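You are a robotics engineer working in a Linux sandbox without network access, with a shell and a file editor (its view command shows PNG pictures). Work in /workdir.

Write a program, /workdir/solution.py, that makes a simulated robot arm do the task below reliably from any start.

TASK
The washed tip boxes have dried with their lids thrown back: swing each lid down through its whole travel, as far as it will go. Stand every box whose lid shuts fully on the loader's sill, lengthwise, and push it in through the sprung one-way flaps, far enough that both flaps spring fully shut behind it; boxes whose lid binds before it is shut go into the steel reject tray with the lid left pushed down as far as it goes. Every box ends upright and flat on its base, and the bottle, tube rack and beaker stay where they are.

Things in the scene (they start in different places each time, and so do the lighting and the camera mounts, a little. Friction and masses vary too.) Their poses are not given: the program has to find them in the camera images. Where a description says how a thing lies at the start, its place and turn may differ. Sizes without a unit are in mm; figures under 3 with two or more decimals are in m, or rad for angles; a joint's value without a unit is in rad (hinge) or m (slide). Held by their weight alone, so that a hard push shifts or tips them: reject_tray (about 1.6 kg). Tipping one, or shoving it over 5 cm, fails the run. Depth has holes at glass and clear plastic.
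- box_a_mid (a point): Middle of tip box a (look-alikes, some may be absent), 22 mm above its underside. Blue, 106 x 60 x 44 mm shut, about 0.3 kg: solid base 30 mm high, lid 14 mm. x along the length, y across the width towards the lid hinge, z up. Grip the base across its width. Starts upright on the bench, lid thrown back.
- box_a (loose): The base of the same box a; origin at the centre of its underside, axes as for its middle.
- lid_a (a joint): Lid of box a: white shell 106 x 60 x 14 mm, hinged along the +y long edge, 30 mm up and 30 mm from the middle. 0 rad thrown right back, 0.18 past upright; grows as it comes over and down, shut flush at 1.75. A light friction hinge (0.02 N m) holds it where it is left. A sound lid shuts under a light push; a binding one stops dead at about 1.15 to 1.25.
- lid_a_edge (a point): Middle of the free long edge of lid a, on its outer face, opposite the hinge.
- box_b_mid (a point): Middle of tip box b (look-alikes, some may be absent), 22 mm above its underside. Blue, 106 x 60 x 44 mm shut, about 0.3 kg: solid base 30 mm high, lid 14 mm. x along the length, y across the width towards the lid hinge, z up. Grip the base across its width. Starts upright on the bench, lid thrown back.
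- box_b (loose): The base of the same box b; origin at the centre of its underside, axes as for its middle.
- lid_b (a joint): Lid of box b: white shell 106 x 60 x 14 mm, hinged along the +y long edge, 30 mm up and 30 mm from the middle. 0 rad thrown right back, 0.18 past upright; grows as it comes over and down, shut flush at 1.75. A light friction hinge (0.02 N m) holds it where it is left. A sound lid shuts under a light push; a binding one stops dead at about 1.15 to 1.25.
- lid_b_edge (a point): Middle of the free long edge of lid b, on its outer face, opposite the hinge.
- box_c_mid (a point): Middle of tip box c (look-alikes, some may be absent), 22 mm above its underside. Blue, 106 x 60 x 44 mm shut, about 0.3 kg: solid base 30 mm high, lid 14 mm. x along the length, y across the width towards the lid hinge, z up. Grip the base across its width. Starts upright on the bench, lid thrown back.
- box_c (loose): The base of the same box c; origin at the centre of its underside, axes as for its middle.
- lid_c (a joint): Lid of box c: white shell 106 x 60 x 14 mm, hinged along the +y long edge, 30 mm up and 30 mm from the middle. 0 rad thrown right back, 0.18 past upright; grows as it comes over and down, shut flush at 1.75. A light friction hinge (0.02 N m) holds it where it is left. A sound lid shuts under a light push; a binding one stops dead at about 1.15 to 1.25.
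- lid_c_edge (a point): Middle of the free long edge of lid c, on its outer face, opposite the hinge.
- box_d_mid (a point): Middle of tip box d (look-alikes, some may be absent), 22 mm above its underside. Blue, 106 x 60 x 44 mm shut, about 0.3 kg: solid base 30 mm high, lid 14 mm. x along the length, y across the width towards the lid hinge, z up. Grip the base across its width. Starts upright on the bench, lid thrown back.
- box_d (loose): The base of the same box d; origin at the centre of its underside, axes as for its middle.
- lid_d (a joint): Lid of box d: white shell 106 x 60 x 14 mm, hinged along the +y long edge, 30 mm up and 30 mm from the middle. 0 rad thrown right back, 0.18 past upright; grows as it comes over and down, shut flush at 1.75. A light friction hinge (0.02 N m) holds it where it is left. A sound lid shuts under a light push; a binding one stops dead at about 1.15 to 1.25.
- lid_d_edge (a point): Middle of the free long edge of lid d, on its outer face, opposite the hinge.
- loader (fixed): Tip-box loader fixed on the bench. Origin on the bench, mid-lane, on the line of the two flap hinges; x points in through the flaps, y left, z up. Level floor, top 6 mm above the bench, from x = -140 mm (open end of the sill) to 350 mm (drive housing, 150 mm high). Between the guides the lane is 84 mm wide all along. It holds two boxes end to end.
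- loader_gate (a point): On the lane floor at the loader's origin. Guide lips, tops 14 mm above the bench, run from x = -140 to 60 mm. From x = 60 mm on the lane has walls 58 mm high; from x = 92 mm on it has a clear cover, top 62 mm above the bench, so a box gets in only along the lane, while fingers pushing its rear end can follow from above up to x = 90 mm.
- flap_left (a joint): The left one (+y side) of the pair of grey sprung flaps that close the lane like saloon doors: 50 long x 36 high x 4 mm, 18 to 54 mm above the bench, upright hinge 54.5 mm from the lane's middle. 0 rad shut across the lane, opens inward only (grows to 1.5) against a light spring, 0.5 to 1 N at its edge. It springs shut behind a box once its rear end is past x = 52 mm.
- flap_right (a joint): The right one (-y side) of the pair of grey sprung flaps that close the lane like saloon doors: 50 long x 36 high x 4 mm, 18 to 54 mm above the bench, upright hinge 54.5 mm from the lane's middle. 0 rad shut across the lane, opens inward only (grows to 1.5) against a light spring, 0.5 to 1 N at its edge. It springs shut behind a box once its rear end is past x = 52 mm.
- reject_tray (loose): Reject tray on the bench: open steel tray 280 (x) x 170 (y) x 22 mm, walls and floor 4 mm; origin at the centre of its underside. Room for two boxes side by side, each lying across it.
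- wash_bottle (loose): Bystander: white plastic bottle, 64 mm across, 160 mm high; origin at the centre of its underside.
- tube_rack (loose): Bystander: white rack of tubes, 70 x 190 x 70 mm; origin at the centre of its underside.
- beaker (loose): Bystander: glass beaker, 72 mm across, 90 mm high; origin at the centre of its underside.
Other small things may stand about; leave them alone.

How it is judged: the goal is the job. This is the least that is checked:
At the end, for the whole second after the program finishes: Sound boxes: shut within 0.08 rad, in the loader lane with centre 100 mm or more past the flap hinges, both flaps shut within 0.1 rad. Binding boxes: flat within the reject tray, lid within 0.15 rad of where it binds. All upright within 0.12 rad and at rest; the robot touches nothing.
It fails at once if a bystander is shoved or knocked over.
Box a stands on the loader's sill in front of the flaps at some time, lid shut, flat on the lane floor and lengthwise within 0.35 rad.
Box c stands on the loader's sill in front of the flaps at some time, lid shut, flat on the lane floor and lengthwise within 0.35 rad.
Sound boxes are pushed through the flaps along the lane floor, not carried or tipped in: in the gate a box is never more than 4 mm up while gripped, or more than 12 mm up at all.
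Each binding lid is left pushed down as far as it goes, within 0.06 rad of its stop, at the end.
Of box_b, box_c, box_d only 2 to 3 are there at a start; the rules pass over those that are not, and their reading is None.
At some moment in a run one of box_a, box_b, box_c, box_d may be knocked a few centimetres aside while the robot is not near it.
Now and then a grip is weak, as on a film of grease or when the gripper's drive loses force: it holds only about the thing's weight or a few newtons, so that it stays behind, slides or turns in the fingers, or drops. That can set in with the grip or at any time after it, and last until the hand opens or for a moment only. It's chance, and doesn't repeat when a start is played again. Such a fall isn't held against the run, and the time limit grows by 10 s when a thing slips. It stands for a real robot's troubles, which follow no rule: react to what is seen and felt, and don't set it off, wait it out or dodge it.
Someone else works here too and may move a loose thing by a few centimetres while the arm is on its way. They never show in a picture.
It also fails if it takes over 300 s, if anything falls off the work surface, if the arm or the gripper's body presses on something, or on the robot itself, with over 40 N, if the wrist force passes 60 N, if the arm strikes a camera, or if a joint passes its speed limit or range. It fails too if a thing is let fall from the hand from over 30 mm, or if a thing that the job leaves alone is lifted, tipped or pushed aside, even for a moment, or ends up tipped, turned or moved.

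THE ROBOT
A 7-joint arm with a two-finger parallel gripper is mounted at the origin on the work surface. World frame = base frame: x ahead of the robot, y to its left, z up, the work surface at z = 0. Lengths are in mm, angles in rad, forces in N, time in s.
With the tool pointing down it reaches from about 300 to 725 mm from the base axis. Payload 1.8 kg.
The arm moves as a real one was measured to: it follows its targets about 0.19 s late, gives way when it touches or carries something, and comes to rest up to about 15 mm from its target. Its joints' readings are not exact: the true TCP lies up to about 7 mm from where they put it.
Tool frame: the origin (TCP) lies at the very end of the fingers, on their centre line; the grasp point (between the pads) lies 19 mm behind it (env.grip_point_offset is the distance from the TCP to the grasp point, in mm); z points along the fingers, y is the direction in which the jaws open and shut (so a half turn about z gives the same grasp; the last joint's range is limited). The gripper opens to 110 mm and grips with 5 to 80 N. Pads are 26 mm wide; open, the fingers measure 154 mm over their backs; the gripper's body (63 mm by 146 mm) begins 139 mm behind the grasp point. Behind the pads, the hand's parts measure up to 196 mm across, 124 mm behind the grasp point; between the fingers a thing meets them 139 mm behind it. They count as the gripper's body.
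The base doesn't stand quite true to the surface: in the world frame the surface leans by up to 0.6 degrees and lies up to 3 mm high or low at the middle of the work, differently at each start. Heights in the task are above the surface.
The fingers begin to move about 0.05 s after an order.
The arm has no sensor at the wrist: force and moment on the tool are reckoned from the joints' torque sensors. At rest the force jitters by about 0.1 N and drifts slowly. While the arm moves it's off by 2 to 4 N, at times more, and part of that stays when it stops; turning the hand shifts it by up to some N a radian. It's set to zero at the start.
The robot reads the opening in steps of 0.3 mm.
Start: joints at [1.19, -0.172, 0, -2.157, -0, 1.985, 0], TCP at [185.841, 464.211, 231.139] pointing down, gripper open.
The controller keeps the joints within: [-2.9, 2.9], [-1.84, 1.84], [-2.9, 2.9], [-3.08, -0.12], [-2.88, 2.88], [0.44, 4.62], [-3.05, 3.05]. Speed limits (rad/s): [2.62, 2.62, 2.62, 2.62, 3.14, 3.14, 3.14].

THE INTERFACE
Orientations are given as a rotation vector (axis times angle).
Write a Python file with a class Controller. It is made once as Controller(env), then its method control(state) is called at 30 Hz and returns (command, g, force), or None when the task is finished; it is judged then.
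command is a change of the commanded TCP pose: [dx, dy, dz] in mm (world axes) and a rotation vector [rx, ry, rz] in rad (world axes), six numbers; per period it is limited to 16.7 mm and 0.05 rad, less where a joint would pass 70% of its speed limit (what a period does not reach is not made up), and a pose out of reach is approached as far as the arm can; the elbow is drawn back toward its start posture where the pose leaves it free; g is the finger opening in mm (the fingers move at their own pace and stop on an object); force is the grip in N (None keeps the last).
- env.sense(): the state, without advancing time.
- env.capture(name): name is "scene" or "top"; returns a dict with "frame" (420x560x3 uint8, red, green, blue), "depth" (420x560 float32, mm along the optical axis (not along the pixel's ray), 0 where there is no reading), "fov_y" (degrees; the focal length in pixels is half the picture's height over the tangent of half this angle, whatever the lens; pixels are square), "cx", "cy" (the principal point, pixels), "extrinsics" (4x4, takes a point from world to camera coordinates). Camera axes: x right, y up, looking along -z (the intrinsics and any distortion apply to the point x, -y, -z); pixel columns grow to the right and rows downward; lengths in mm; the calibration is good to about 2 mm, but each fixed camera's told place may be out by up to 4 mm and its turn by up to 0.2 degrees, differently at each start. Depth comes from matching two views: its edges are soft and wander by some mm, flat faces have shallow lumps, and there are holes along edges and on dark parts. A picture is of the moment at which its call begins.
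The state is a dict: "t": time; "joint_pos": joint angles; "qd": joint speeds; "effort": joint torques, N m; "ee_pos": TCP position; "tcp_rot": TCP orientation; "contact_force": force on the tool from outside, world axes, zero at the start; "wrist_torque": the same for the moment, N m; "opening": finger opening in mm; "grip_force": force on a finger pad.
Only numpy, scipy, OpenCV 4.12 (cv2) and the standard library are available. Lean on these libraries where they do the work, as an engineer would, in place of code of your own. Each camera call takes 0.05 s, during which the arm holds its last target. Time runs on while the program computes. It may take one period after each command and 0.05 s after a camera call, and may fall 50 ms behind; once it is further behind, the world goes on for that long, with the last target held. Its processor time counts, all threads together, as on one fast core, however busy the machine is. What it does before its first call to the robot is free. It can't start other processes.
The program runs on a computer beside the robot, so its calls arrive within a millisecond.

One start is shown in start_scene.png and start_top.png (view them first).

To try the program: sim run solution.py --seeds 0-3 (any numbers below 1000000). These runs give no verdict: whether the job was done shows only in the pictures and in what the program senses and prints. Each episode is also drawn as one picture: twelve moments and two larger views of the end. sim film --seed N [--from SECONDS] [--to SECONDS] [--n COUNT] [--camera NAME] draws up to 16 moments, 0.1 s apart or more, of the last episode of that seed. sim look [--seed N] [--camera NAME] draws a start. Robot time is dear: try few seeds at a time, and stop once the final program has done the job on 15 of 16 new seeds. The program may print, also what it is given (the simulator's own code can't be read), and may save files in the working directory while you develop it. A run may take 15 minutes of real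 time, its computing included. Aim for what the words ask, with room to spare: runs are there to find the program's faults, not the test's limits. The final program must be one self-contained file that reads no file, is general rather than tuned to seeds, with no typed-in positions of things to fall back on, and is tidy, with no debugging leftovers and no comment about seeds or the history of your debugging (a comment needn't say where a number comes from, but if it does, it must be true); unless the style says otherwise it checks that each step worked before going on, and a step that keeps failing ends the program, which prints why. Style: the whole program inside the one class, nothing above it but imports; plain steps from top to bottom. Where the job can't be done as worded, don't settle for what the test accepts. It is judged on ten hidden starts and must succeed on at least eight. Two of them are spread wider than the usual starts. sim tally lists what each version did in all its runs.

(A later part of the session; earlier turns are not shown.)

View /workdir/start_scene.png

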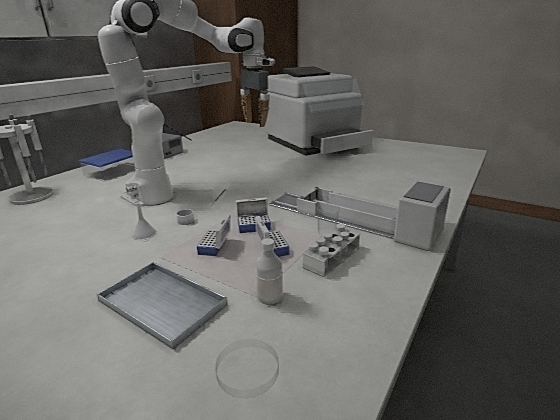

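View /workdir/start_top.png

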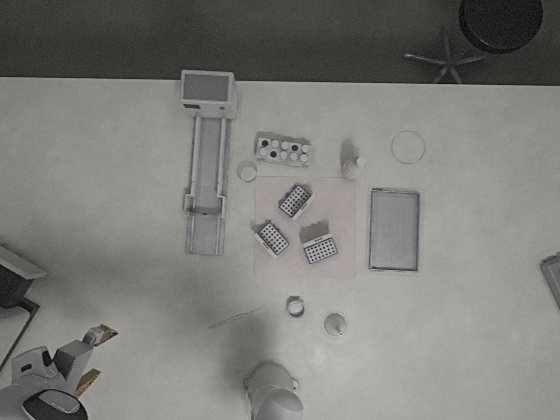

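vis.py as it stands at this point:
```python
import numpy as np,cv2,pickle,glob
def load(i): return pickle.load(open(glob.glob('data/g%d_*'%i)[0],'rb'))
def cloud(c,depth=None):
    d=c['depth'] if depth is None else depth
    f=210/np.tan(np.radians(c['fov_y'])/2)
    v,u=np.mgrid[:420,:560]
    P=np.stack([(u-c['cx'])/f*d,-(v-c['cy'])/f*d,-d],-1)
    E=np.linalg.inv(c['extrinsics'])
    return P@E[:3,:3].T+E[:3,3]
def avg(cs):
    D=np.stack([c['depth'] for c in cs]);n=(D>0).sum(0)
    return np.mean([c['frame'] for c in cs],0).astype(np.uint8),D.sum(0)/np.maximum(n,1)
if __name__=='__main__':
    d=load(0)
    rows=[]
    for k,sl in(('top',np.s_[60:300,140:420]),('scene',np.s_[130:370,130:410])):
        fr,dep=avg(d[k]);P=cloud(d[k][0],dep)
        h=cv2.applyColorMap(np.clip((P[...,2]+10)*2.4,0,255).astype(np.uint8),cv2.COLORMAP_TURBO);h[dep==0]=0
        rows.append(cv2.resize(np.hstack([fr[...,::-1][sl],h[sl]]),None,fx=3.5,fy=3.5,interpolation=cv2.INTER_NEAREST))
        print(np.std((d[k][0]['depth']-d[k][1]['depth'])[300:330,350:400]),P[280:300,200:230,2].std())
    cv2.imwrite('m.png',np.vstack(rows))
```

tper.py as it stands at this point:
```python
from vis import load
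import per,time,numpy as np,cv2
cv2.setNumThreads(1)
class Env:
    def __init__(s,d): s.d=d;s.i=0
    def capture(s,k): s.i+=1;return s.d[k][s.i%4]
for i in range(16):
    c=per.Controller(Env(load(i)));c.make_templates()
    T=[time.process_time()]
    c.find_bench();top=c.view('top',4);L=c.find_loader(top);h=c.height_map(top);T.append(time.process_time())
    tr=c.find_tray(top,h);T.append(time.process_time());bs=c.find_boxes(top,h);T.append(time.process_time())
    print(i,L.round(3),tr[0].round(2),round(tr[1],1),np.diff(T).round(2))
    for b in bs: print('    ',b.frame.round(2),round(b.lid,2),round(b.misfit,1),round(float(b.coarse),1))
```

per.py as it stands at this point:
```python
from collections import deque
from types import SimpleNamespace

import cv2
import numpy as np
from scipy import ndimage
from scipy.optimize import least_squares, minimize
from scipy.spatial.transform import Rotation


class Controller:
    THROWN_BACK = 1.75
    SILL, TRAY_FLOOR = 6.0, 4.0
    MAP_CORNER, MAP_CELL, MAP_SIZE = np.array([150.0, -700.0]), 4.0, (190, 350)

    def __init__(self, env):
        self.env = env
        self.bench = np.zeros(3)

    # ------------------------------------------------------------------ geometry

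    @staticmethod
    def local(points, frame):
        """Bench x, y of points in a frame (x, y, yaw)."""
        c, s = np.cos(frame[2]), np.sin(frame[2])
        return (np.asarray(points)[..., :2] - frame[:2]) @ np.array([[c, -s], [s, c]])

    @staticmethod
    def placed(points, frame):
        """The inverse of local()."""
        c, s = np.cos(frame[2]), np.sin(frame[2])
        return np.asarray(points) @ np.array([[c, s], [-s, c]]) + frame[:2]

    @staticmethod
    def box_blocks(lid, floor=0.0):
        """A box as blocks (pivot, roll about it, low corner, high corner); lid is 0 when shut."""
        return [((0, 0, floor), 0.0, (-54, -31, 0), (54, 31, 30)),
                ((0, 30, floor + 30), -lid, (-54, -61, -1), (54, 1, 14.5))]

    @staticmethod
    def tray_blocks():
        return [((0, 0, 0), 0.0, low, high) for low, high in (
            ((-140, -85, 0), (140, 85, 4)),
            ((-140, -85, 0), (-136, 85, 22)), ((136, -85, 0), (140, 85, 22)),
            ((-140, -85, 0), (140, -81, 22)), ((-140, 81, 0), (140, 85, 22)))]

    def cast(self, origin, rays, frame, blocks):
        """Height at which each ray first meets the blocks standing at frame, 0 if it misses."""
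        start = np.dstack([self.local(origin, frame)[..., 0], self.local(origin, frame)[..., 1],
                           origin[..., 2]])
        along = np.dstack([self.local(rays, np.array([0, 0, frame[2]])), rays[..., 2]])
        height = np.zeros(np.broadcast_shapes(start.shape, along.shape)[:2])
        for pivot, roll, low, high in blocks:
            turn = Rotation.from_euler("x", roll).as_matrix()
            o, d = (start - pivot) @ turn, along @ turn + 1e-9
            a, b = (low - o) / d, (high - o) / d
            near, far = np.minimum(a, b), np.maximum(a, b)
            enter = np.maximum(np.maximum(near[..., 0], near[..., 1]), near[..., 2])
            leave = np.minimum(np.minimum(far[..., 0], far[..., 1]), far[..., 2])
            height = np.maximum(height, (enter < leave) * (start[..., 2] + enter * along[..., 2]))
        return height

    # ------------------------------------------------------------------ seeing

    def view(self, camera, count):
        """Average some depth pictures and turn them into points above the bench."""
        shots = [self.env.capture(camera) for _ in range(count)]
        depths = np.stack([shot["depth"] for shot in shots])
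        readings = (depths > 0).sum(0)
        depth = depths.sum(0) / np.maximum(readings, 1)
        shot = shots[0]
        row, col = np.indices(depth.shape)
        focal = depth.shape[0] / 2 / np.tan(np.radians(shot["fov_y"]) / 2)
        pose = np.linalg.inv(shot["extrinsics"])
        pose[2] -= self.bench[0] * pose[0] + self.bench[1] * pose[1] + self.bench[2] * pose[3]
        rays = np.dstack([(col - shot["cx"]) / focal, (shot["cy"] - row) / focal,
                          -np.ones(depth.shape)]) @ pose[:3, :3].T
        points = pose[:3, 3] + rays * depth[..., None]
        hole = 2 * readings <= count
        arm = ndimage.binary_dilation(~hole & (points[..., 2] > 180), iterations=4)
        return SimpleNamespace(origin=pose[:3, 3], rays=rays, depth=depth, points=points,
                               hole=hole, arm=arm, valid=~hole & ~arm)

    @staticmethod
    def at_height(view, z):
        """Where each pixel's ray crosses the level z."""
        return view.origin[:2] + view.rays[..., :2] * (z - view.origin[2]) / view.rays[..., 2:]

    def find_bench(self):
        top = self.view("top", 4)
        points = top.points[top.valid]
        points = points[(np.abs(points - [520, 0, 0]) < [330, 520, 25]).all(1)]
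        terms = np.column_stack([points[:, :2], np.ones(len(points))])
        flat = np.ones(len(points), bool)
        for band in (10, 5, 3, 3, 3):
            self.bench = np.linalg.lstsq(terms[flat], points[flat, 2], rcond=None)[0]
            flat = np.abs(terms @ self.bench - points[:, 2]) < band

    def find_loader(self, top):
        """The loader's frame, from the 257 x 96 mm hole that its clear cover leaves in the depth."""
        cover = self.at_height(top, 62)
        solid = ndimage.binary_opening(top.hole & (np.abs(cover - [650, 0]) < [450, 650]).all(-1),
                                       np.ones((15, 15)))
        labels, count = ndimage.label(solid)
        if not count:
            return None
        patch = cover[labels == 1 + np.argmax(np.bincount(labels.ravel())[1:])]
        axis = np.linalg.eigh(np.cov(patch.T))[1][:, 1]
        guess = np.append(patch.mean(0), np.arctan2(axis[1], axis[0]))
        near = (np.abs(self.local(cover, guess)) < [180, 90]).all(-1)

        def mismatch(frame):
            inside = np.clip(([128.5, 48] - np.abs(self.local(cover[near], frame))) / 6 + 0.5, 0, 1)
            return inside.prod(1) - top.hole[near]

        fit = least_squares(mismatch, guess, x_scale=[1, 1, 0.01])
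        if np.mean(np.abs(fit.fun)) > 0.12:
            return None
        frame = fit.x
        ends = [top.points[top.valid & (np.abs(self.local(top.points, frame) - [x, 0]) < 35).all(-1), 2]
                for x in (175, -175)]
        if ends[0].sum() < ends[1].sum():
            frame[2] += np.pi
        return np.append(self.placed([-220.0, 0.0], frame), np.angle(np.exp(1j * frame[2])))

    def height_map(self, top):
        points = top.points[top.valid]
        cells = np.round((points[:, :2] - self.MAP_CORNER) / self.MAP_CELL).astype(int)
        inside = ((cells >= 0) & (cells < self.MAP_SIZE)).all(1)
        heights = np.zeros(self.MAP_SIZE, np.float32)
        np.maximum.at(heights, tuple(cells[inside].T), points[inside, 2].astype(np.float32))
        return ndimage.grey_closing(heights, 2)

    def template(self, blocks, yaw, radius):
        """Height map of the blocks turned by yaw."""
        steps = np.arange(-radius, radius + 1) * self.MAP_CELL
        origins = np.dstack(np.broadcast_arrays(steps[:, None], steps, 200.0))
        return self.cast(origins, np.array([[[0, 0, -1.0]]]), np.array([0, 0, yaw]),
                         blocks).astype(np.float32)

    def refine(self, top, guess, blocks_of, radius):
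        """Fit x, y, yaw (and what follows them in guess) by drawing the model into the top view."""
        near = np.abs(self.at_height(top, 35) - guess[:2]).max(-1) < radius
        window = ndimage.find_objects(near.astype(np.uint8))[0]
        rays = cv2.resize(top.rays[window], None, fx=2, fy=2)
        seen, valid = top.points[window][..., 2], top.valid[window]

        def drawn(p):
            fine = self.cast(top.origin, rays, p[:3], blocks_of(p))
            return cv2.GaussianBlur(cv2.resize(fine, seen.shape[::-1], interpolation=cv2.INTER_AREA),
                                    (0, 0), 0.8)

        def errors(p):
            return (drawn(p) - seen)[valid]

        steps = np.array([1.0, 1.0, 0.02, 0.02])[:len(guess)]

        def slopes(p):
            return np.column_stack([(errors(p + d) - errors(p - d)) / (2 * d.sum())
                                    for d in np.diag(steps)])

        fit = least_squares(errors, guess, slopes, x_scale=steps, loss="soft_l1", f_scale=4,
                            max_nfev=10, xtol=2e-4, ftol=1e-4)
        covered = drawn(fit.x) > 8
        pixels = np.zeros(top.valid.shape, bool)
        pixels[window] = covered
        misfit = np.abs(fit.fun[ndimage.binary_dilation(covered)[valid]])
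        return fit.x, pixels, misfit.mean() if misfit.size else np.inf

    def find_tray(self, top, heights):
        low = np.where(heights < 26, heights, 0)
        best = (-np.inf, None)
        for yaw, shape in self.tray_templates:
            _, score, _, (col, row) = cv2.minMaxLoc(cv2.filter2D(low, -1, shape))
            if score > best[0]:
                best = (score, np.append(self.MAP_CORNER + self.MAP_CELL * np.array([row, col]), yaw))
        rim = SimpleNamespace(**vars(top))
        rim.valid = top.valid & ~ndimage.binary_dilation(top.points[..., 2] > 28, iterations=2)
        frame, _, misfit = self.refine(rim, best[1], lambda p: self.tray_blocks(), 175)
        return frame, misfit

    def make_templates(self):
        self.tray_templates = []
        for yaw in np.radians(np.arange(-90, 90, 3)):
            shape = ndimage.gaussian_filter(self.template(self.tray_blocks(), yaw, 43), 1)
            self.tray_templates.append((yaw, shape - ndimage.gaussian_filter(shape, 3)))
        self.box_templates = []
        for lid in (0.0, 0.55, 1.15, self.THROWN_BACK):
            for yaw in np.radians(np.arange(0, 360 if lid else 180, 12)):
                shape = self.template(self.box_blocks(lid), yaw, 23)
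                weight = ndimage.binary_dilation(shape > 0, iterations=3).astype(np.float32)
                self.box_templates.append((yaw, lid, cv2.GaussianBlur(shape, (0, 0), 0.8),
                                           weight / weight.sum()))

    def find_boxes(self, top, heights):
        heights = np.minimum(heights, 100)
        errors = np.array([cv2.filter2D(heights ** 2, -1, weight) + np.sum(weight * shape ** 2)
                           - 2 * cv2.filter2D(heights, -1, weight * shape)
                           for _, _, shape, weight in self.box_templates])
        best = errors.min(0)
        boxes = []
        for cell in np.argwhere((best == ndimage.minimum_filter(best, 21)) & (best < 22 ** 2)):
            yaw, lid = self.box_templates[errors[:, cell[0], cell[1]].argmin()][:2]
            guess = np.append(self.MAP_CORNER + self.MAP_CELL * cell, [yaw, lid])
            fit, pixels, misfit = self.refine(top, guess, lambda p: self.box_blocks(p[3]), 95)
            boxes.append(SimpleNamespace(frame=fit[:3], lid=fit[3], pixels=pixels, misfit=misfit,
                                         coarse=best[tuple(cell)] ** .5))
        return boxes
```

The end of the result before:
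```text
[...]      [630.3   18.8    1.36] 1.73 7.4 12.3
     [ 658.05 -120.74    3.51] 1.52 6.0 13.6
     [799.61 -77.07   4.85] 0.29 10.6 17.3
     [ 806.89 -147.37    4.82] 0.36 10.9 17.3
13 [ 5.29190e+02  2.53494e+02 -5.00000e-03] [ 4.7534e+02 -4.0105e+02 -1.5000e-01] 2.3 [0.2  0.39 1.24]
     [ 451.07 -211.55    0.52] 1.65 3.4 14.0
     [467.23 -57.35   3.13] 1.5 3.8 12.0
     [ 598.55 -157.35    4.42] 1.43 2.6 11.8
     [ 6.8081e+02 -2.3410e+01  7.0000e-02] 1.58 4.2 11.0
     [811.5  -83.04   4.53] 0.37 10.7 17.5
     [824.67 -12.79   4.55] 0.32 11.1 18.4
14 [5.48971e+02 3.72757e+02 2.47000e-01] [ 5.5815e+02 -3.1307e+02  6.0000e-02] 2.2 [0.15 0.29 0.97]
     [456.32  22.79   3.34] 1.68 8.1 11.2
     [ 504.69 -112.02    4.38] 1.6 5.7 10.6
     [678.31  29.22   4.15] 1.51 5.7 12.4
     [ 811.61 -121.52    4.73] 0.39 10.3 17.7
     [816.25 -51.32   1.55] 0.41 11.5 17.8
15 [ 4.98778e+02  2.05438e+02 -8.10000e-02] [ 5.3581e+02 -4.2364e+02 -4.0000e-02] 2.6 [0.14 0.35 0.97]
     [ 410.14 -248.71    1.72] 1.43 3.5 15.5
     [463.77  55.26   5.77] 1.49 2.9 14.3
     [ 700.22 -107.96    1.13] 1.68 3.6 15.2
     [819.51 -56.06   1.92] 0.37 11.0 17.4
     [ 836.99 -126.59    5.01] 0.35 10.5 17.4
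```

```bash
cd /workdir; cat > t2.py <<'E'
from vis import *
import per,time
class Env:
    def __init__(s,d): s.d=d;s.i=0
    def capture(s,k): s.i+=1;return s.d[k][s.i%4]
rows=[]
for i in (1,3,9):
    c=per.Controller(Env(load(i)));c.make_templates()
    c.find_bench();top=c.view('top',4);h=c.height_map(top);bs=c.find_boxes(top,h)
    w=np.s_[160:310,250:400];rays=cv2.resize(top.rays[w],None,fx=2,fy=2)
    M=np.max([c.cast(top.origin,rays,b.frame,c.box_blocks(b.lid)) for b in bs],0)
    M=cv2.GaussianBlur(cv2.resize(M,(150,150),interpolation=cv2.INTER_AREA),(0,0),.8)
    H=top.points[w][...,2]
    f=lambda a:cv2.applyColorMap(np.clip(a,0,255).astype(np.uint8),cv2.COLORMAP_TURBO)
    rows.append(np.hstack([f(H*2.5),f(M*2.5),f(128+(H-M)*5)]))
    if i==1: print(H[48,55:90].round());print(M[48,55:90].round())
cv2.imwrite('m.png',cv2.resize(np.vstack(rows),None,fx=4,fy=4,interpolation=0))
E
python3 t2.py
```

View /workdir/m.png

```text
[90. 92. 91. 83. 72. 49. 33. 33. 30. 31. 32. 32. 33. 31. 33. 31. 26. 12.
  5.  1. -1. -1.  0. -1.  0. -0. -1. -0.  1.  2.  1.  1.  7. 38. 68.]
[86. 80. 69. 55. 42. 34. 31. 30. 30. 30. 30. 30. 30. 30. 30. 30. 30. 30.
 30. 30. 30. 30. 30. 27. 19.  7.  1.  0.  0.  0.  0.  3. 17. 49. 74.]
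```

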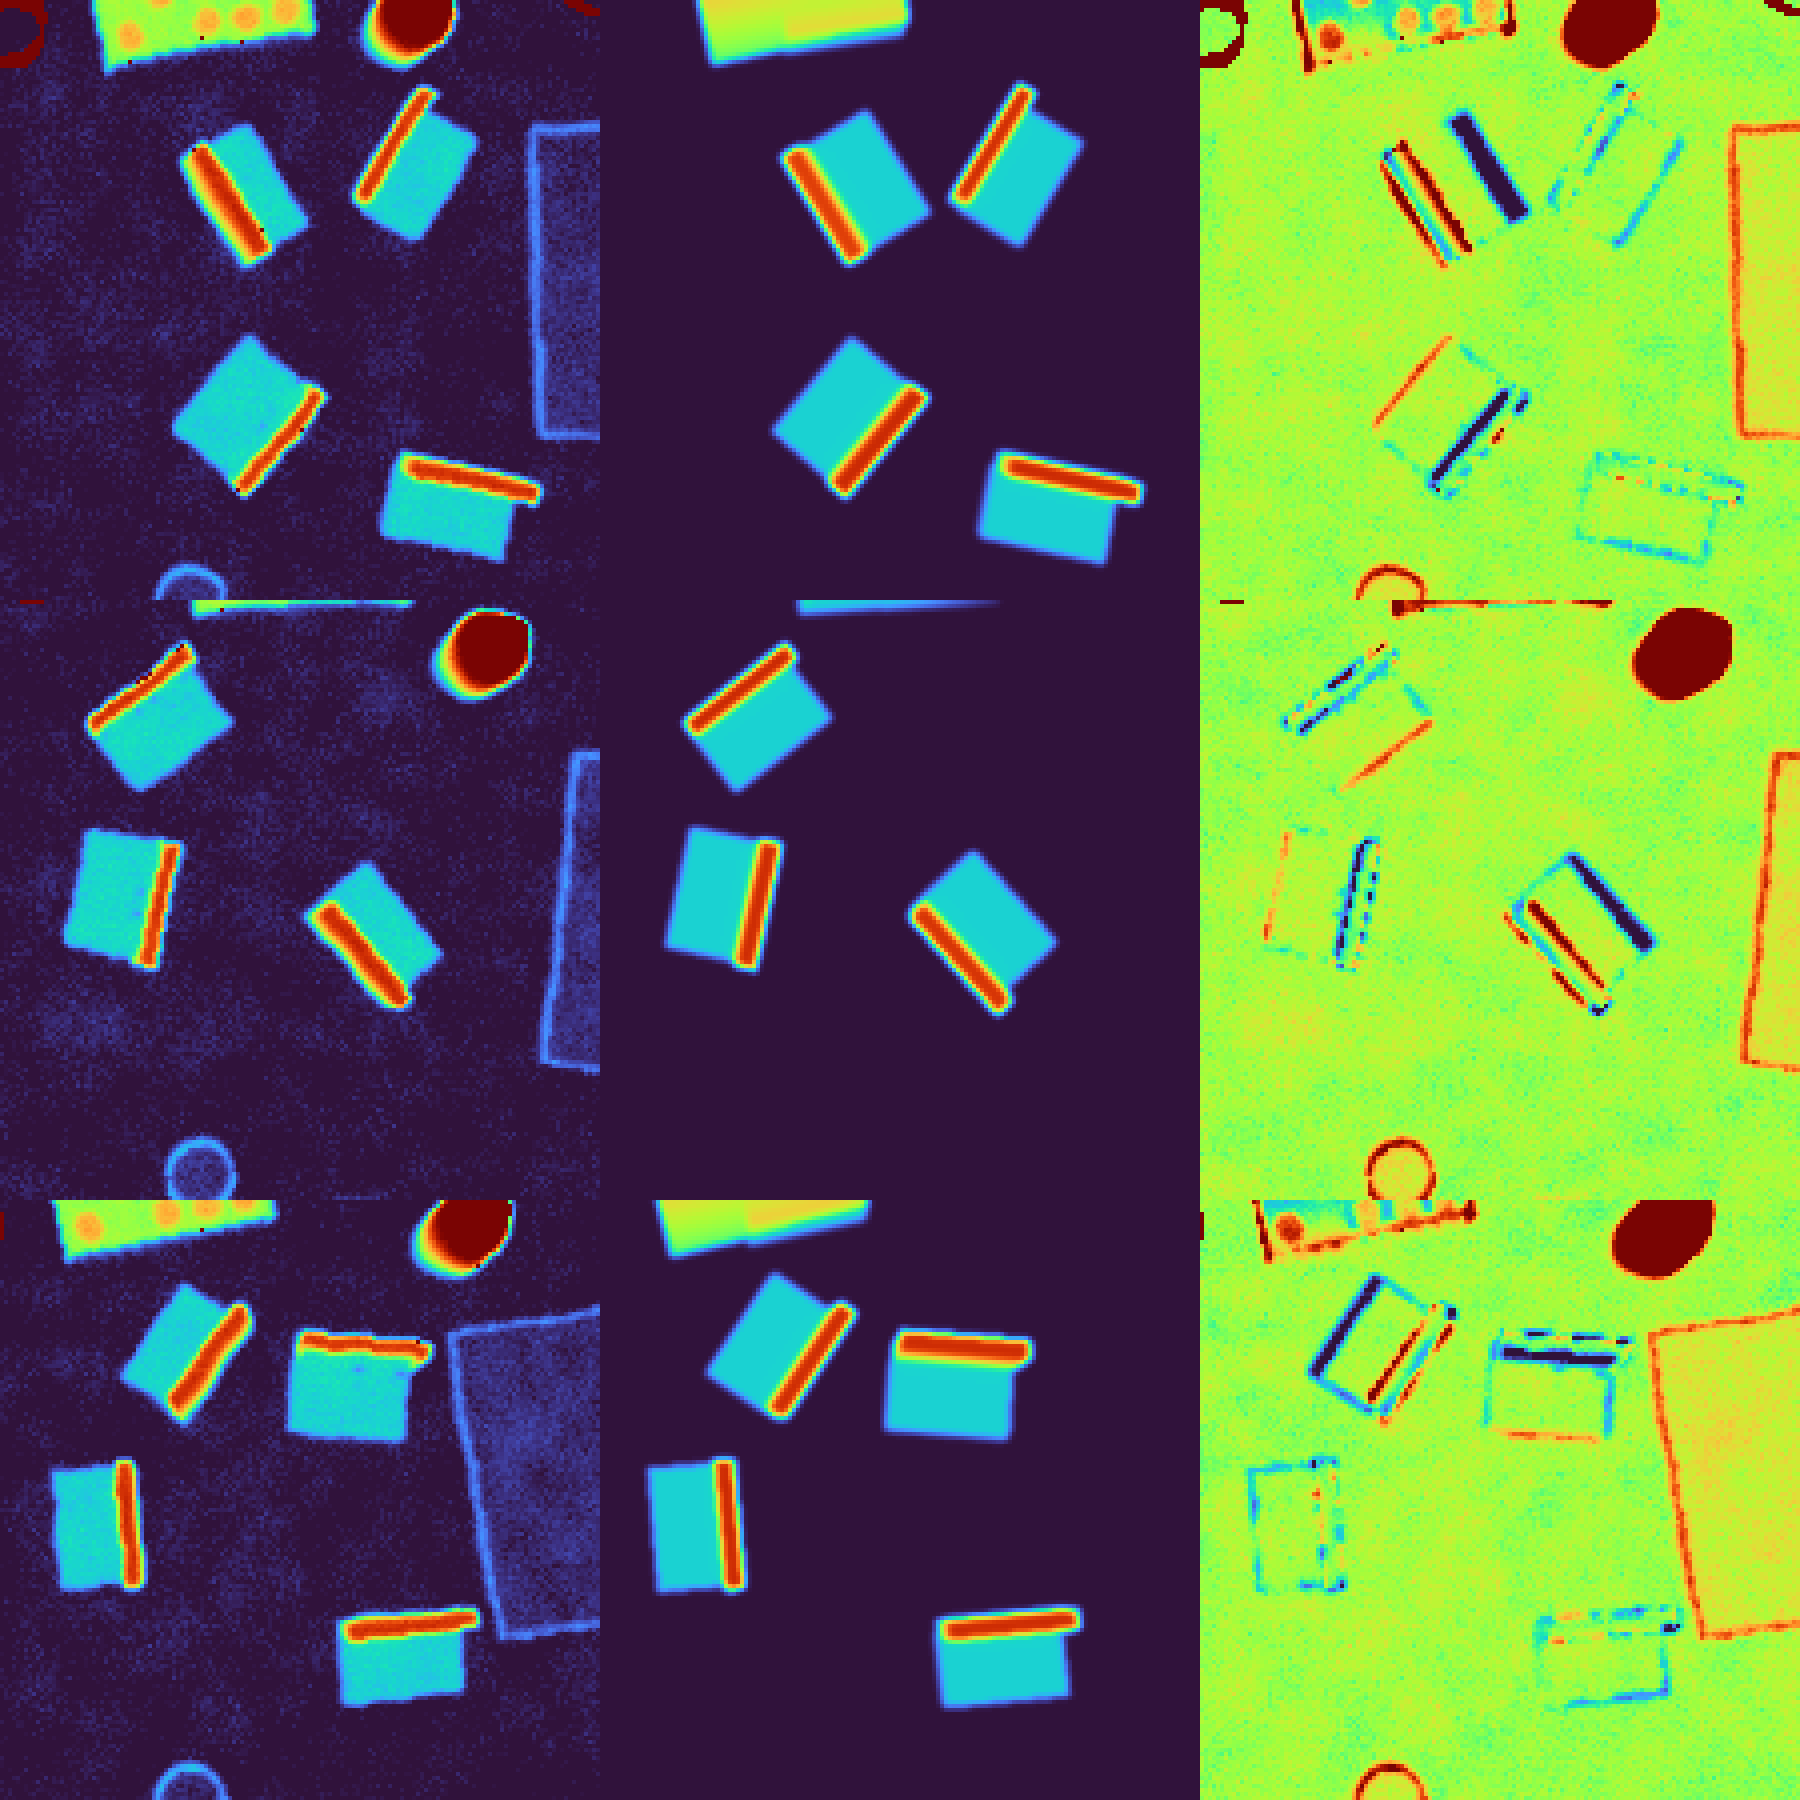

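```bash
cd /workdir; python3 - <<'E'
s=open('per.py').read()
a=s.index("        def errors(p):");b=s.index("    def find_tray")
s=s[:a]+'''        unit = np.array([1.0, 1.0, 0.02, 0.02])[:len(guess)]

        def errors(change):
            error = (drawn(guess + unit * change) - seen)[valid]
            return error / (1 + (error / 15) ** 2) ** 0.25

        def slopes(change):
            return np.column_stack([errors(change + d) - errors(change - d)
                                    for d in np.eye(len(guess))]) / 2

        fit = least_squares(errors, np.zeros(len(guess)), slopes, method="lm", x_scale=1.0,
                            max_nfev=12, ftol=2e-3)
        pose = guess + unit * fit.x
        covered = drawn(pose) > 8
        pixels = np.zeros(top.valid.shape, bool)
        pixels[window] = covered
        misfit = np.abs(fit.fun[ndimage.binary_dilation(covered)[valid]])
        return pose, pixels, misfit.mean() if misfit.size else np.inf

'''+s[b:]
s=s.replace("(-54, -31, 0), (54, 31, 30)","(-53, -30, 0), (53, 30, 30.5)").replace("(-54, -61, -1), (54, 1, 14.5)","(-53, -60, 0), (53, 0, 14)").replace("(0.0, 0.55, 1.15, self.THROWN_BACK)","(0.0, 0.55, 1.0, 1.35, 1.65)").replace("fine = self.cast(top.origin, rays,","fine = self.cast(top.origin[None, None], rays,").replace("(0, 0), 0.8)\n\n        unit","(0, 0), 0.7)\n\n        unit")
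open('per.py','w').write(s)
E
sed -i 's/^cv2.setNum.*/&;np.set_printoptions(suppress=True)/' tper.py; OMP_NUM_THREADS=1 python3 tper.py
```

```text
0 [578.909 328.593  -0.093] [ 482.26 -359.09    0.06] 2.2 [0.17 0.54 1.25]
     [ 423.56 -163.77    0.12] 1.47 2.2 11.3
     [500.88  43.69   3.66] 1.69 4.9 11.9
     [638.18 -82.52   0.48] 1.7 4.9 12.1
     [ 677.95 -190.88    1.61] 1.58 2.6 11.7
     [766.5  -26.11   4.82] 0.38 9.2 18.1
     [ 773.22 -105.21    4.81] 0.4 9.1 18.4
1 [493.977 283.87    0.279] [ 526.25 -477.43   -0.02] 2.2 [0.19 0.59 1.3 ]
     [ 323.12 -303.66    4.46] 1.65 3.5 13.7
     [ 422.32 -124.      2.42] 1.6 4.2 12.2
     [ 612.18 -139.49    0.53] 1.35 2.6 11.9
     [ 623.59 -292.77    5.71] 1.65 2.3 11.2
     [773.18 -63.82   1.75] 0.39 9.3 17.3
     [ 779.1  -138.76    4.85] 0.36 8.2 17.7
2 [457.094 312.67   -0.064] [ 533.54 -458.39   -0.14] 2.1 [0.2  0.4  1.31]
     [ 385.28 -204.2     3.83] 1.6 3.9 11.4
     [ 567.13 -110.17    0.42] 1.67 2.6 9.3
     [ 632.76 -261.93    4.12] 1.42 3.7 13.2
     [ 755.27 -138.32    4.5 ] 0.37 8.7 18.7
     [775.85 -66.49   1.33] 0.39 9.9 18.9
3 [580.377 352.957   0.133] [ 492.61 -486.48   -0.1 ] 2.1 [0.16 0.51 1.26]
     [ 477.09 -241.17    0.72] 1.43 2.4 11.3
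     [503.38  -3.38   2.95] 1.66 3.4 7.8
     [650.72 -46.41   5.39] 1.55 3.4 13.2
     [ 795.05 -125.4     4.82] 0.37 9.0 18.2
     [ 801.24 -203.57    4.79] 0.39 9.4 19.0
4 [520.214 259.008  -0.073] [ 435.42 -496.41   -0.1 ] 2.3 [0.15 0.42 1.44]
     [ 434.08 -225.77    2.64] 1.43 2.4 13.5
     [467.3  -61.49   0.81] 1.54 2.2 8.7
     [618.82  58.76   5.  ] 1.55 3.6 11.8
     [803.14 -98.65   4.45] 0.36 8.8 18.1
     [821.79 -24.51   4.47] 0.36 9.1 18.9
5 [502.808 241.239   0.002] [ 494.35 -456.06   -0.14] 2.2 [0.21 0.53 1.4 ]
     [ 438.78 -227.84    2.19] 1.67 4.1 14.1
     [458.3   72.29   4.76] 1.4 2.9 9.4
     [570.33 -40.88   5.35] 1.4 2.7 11.0
     [774.   -42.11   1.71] 0.41 9.6 17.6
     [ 780.74 -115.67    4.88] 0.4 8.7 17.9
6 [545.869 342.864   0.053] [ 551.95 -367.11   -0.05] 2.5 [0.19 0.39 1.26]
     [ 409.29 -163.2     4.63] 1.68 2.5 11.0
     [499.18  66.92   4.55] 1.43 2.4 8.7
     [585.25 -53.64   2.74] 1.49 1.9 8.1
     [ 750.77 -147.16    4.75] 0.4 9.0 18.4
     [756.44 -70.     1.53] 0.44 10.2 18.6
7 [581.021 205.818  -0.006] [ 470.56 -469.62    0.1 ] 2.2 [0.16 0.46 1.37]
     [434.02  65.85   3.11] 1.67 3.7 8.4
     [ 528.38 -136.49    1.41] 1.4 2.1 8.8
     [700.73  15.64   1.9 ] 1.56 2.7 10.1
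     [ 821.54 -121.35    4.68] 0.36 8.8 18.9
     [829.53 -46.49   1.51] 0.42 10.1 18.8
8 [512.379 194.87    0.213] [ 453.9  -498.92   -0.04] 2.3 [0.18 0.39 1.39]
     [ 337.19 -310.35    1.74] 1.51 4.1 12.9
     [ 419.34 -108.98    4.36] 1.63 1.9 7.4
     [559.17 -10.02   3.6 ] 1.55 2.4 8.7
     [ 692.77 -190.13    2.62] 1.49 2.4 12.3
     [775.65 -77.93   4.54] 0.4 8.9 18.6
     [789.64  -1.82   4.57] 0.37 9.1 18.9
9 [570.342 252.592   0.208] [ 539.75 -426.55    0.12] 2.3 [0.17 0.45 1.31]
     [ 374.84 -271.18    4.78] 1.59 2.5 12.2
     [501.41   0.28   3.2 ] 1.51 2.3 9.0
     [ 609.31 -234.17    4.59] 1.64 4.4 9.5
     [658.66 -83.54   2.5 ] 1.37 2.9 7.3
     [789.01 -34.39   1.74] 0.4 10.2 17.8
     [ 796.4  -109.05    4.89] 0.38 9.2 18.9
10 [530.822 297.371  -0.043] [ 491.54 -456.51    0.09] 2.3 [0.15 0.39 1.28]
     [ 404.5  -236.14    6.14] 1.67 2.5 14.7
     [436.73 -12.33   4.65] 1.48 2.8 10.8
     [ 656.69 -147.42    0.51] 1.63 2.0 12.2
     [686.03  65.29   1.87] 1.59 2.6 10.2
     [ 899.56 -104.71    0.02] 0.28 13.0 20.2
11 [446.562 213.325  -0.087] [ 427.1  -487.42   -0.11] 2.2 [0.15 0.44 1.16]
     [ 387.08 -297.59    1.9 ] 1.63 4.0 11.6
     [438.61  40.3    2.8 ] 1.42 2.2 10.1
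     [ 503.74 -125.33    0.65] 1.43 2.2 7.7
     [ 764.67 -112.02    4.59] 0.38 8.5 17.7
     [774.23 -36.04   4.61] 0.36 8.8 17.5
12 [473.189 285.781  -0.029] [ 486.76 -491.35   -0.12] 2.3 [0.15 0.43 1.32]
     [436.54  -5.61   3.85] 1.57 2.3 11.2
     [ 484.35 -173.47    1.92] 1.5 3.4 11.3
     [506.72 249.1    0.01] -1.79 11.7 21.8
     [619.1   21.09   1.36] 1.43 2.3 10.7
     [ 656.97 -117.65    3.52] 1.59 4.4 11.6
     [799.39 -74.4    4.86] 0.33 9.1 18.2
     [ 807.28 -149.51    4.81] 0.36 9.0 18.1
13 [529.19  253.494  -0.005] [ 475.32 -400.95   -0.15] 2.4 [0.15 0.39 1.17]
     [ 451.62 -211.72    0.53] 1.66 2.3 12.9
     [467.42 -55.86   3.13] 1.53 2.0 10.4
     [ 599.41 -157.9     4.42] 1.39 2.2 9.8
     [680.56 -24.8    0.06] 1.61 3.3 9.5
     [810.77 -86.97   4.52] 0.39 8.9 18.5
     [825.32  -9.16   4.56] 0.36 9.2 19.1
14 [548.971 372.757   0.247] [ 558.15 -313.03    0.07] 2.3 [0.14 0.38 1.07]
     [458.4   11.27   3.34] 1.36 2.3 7.9
     [ 512.55 -114.85    4.38] 1.38 2.2 6.9
     [674.75  31.6    4.15] 1.6 4.1 10.4
     [ 811.83 -127.13    4.75] 0.37 8.6 18.5
     [816.89 -50.4    1.52] 0.4 9.9 18.5
15 [498.778 205.438  -0.081] [ 535.95 -423.57   -0.04] 2.7 [0.14 0.37 1.23]
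     [ 410.84 -248.45    1.72] 1.44 2.7 13.7
     [463.84  54.57   5.77] 1.5 2.2 12.5
     [ 698.96 -107.29    1.13] 1.64 2.8 13.0
     [819.03 -55.09   1.93] 0.38 9.5 18.0
     [ 837.47 -128.25    5.01] 0.36 9.1 18.4
```

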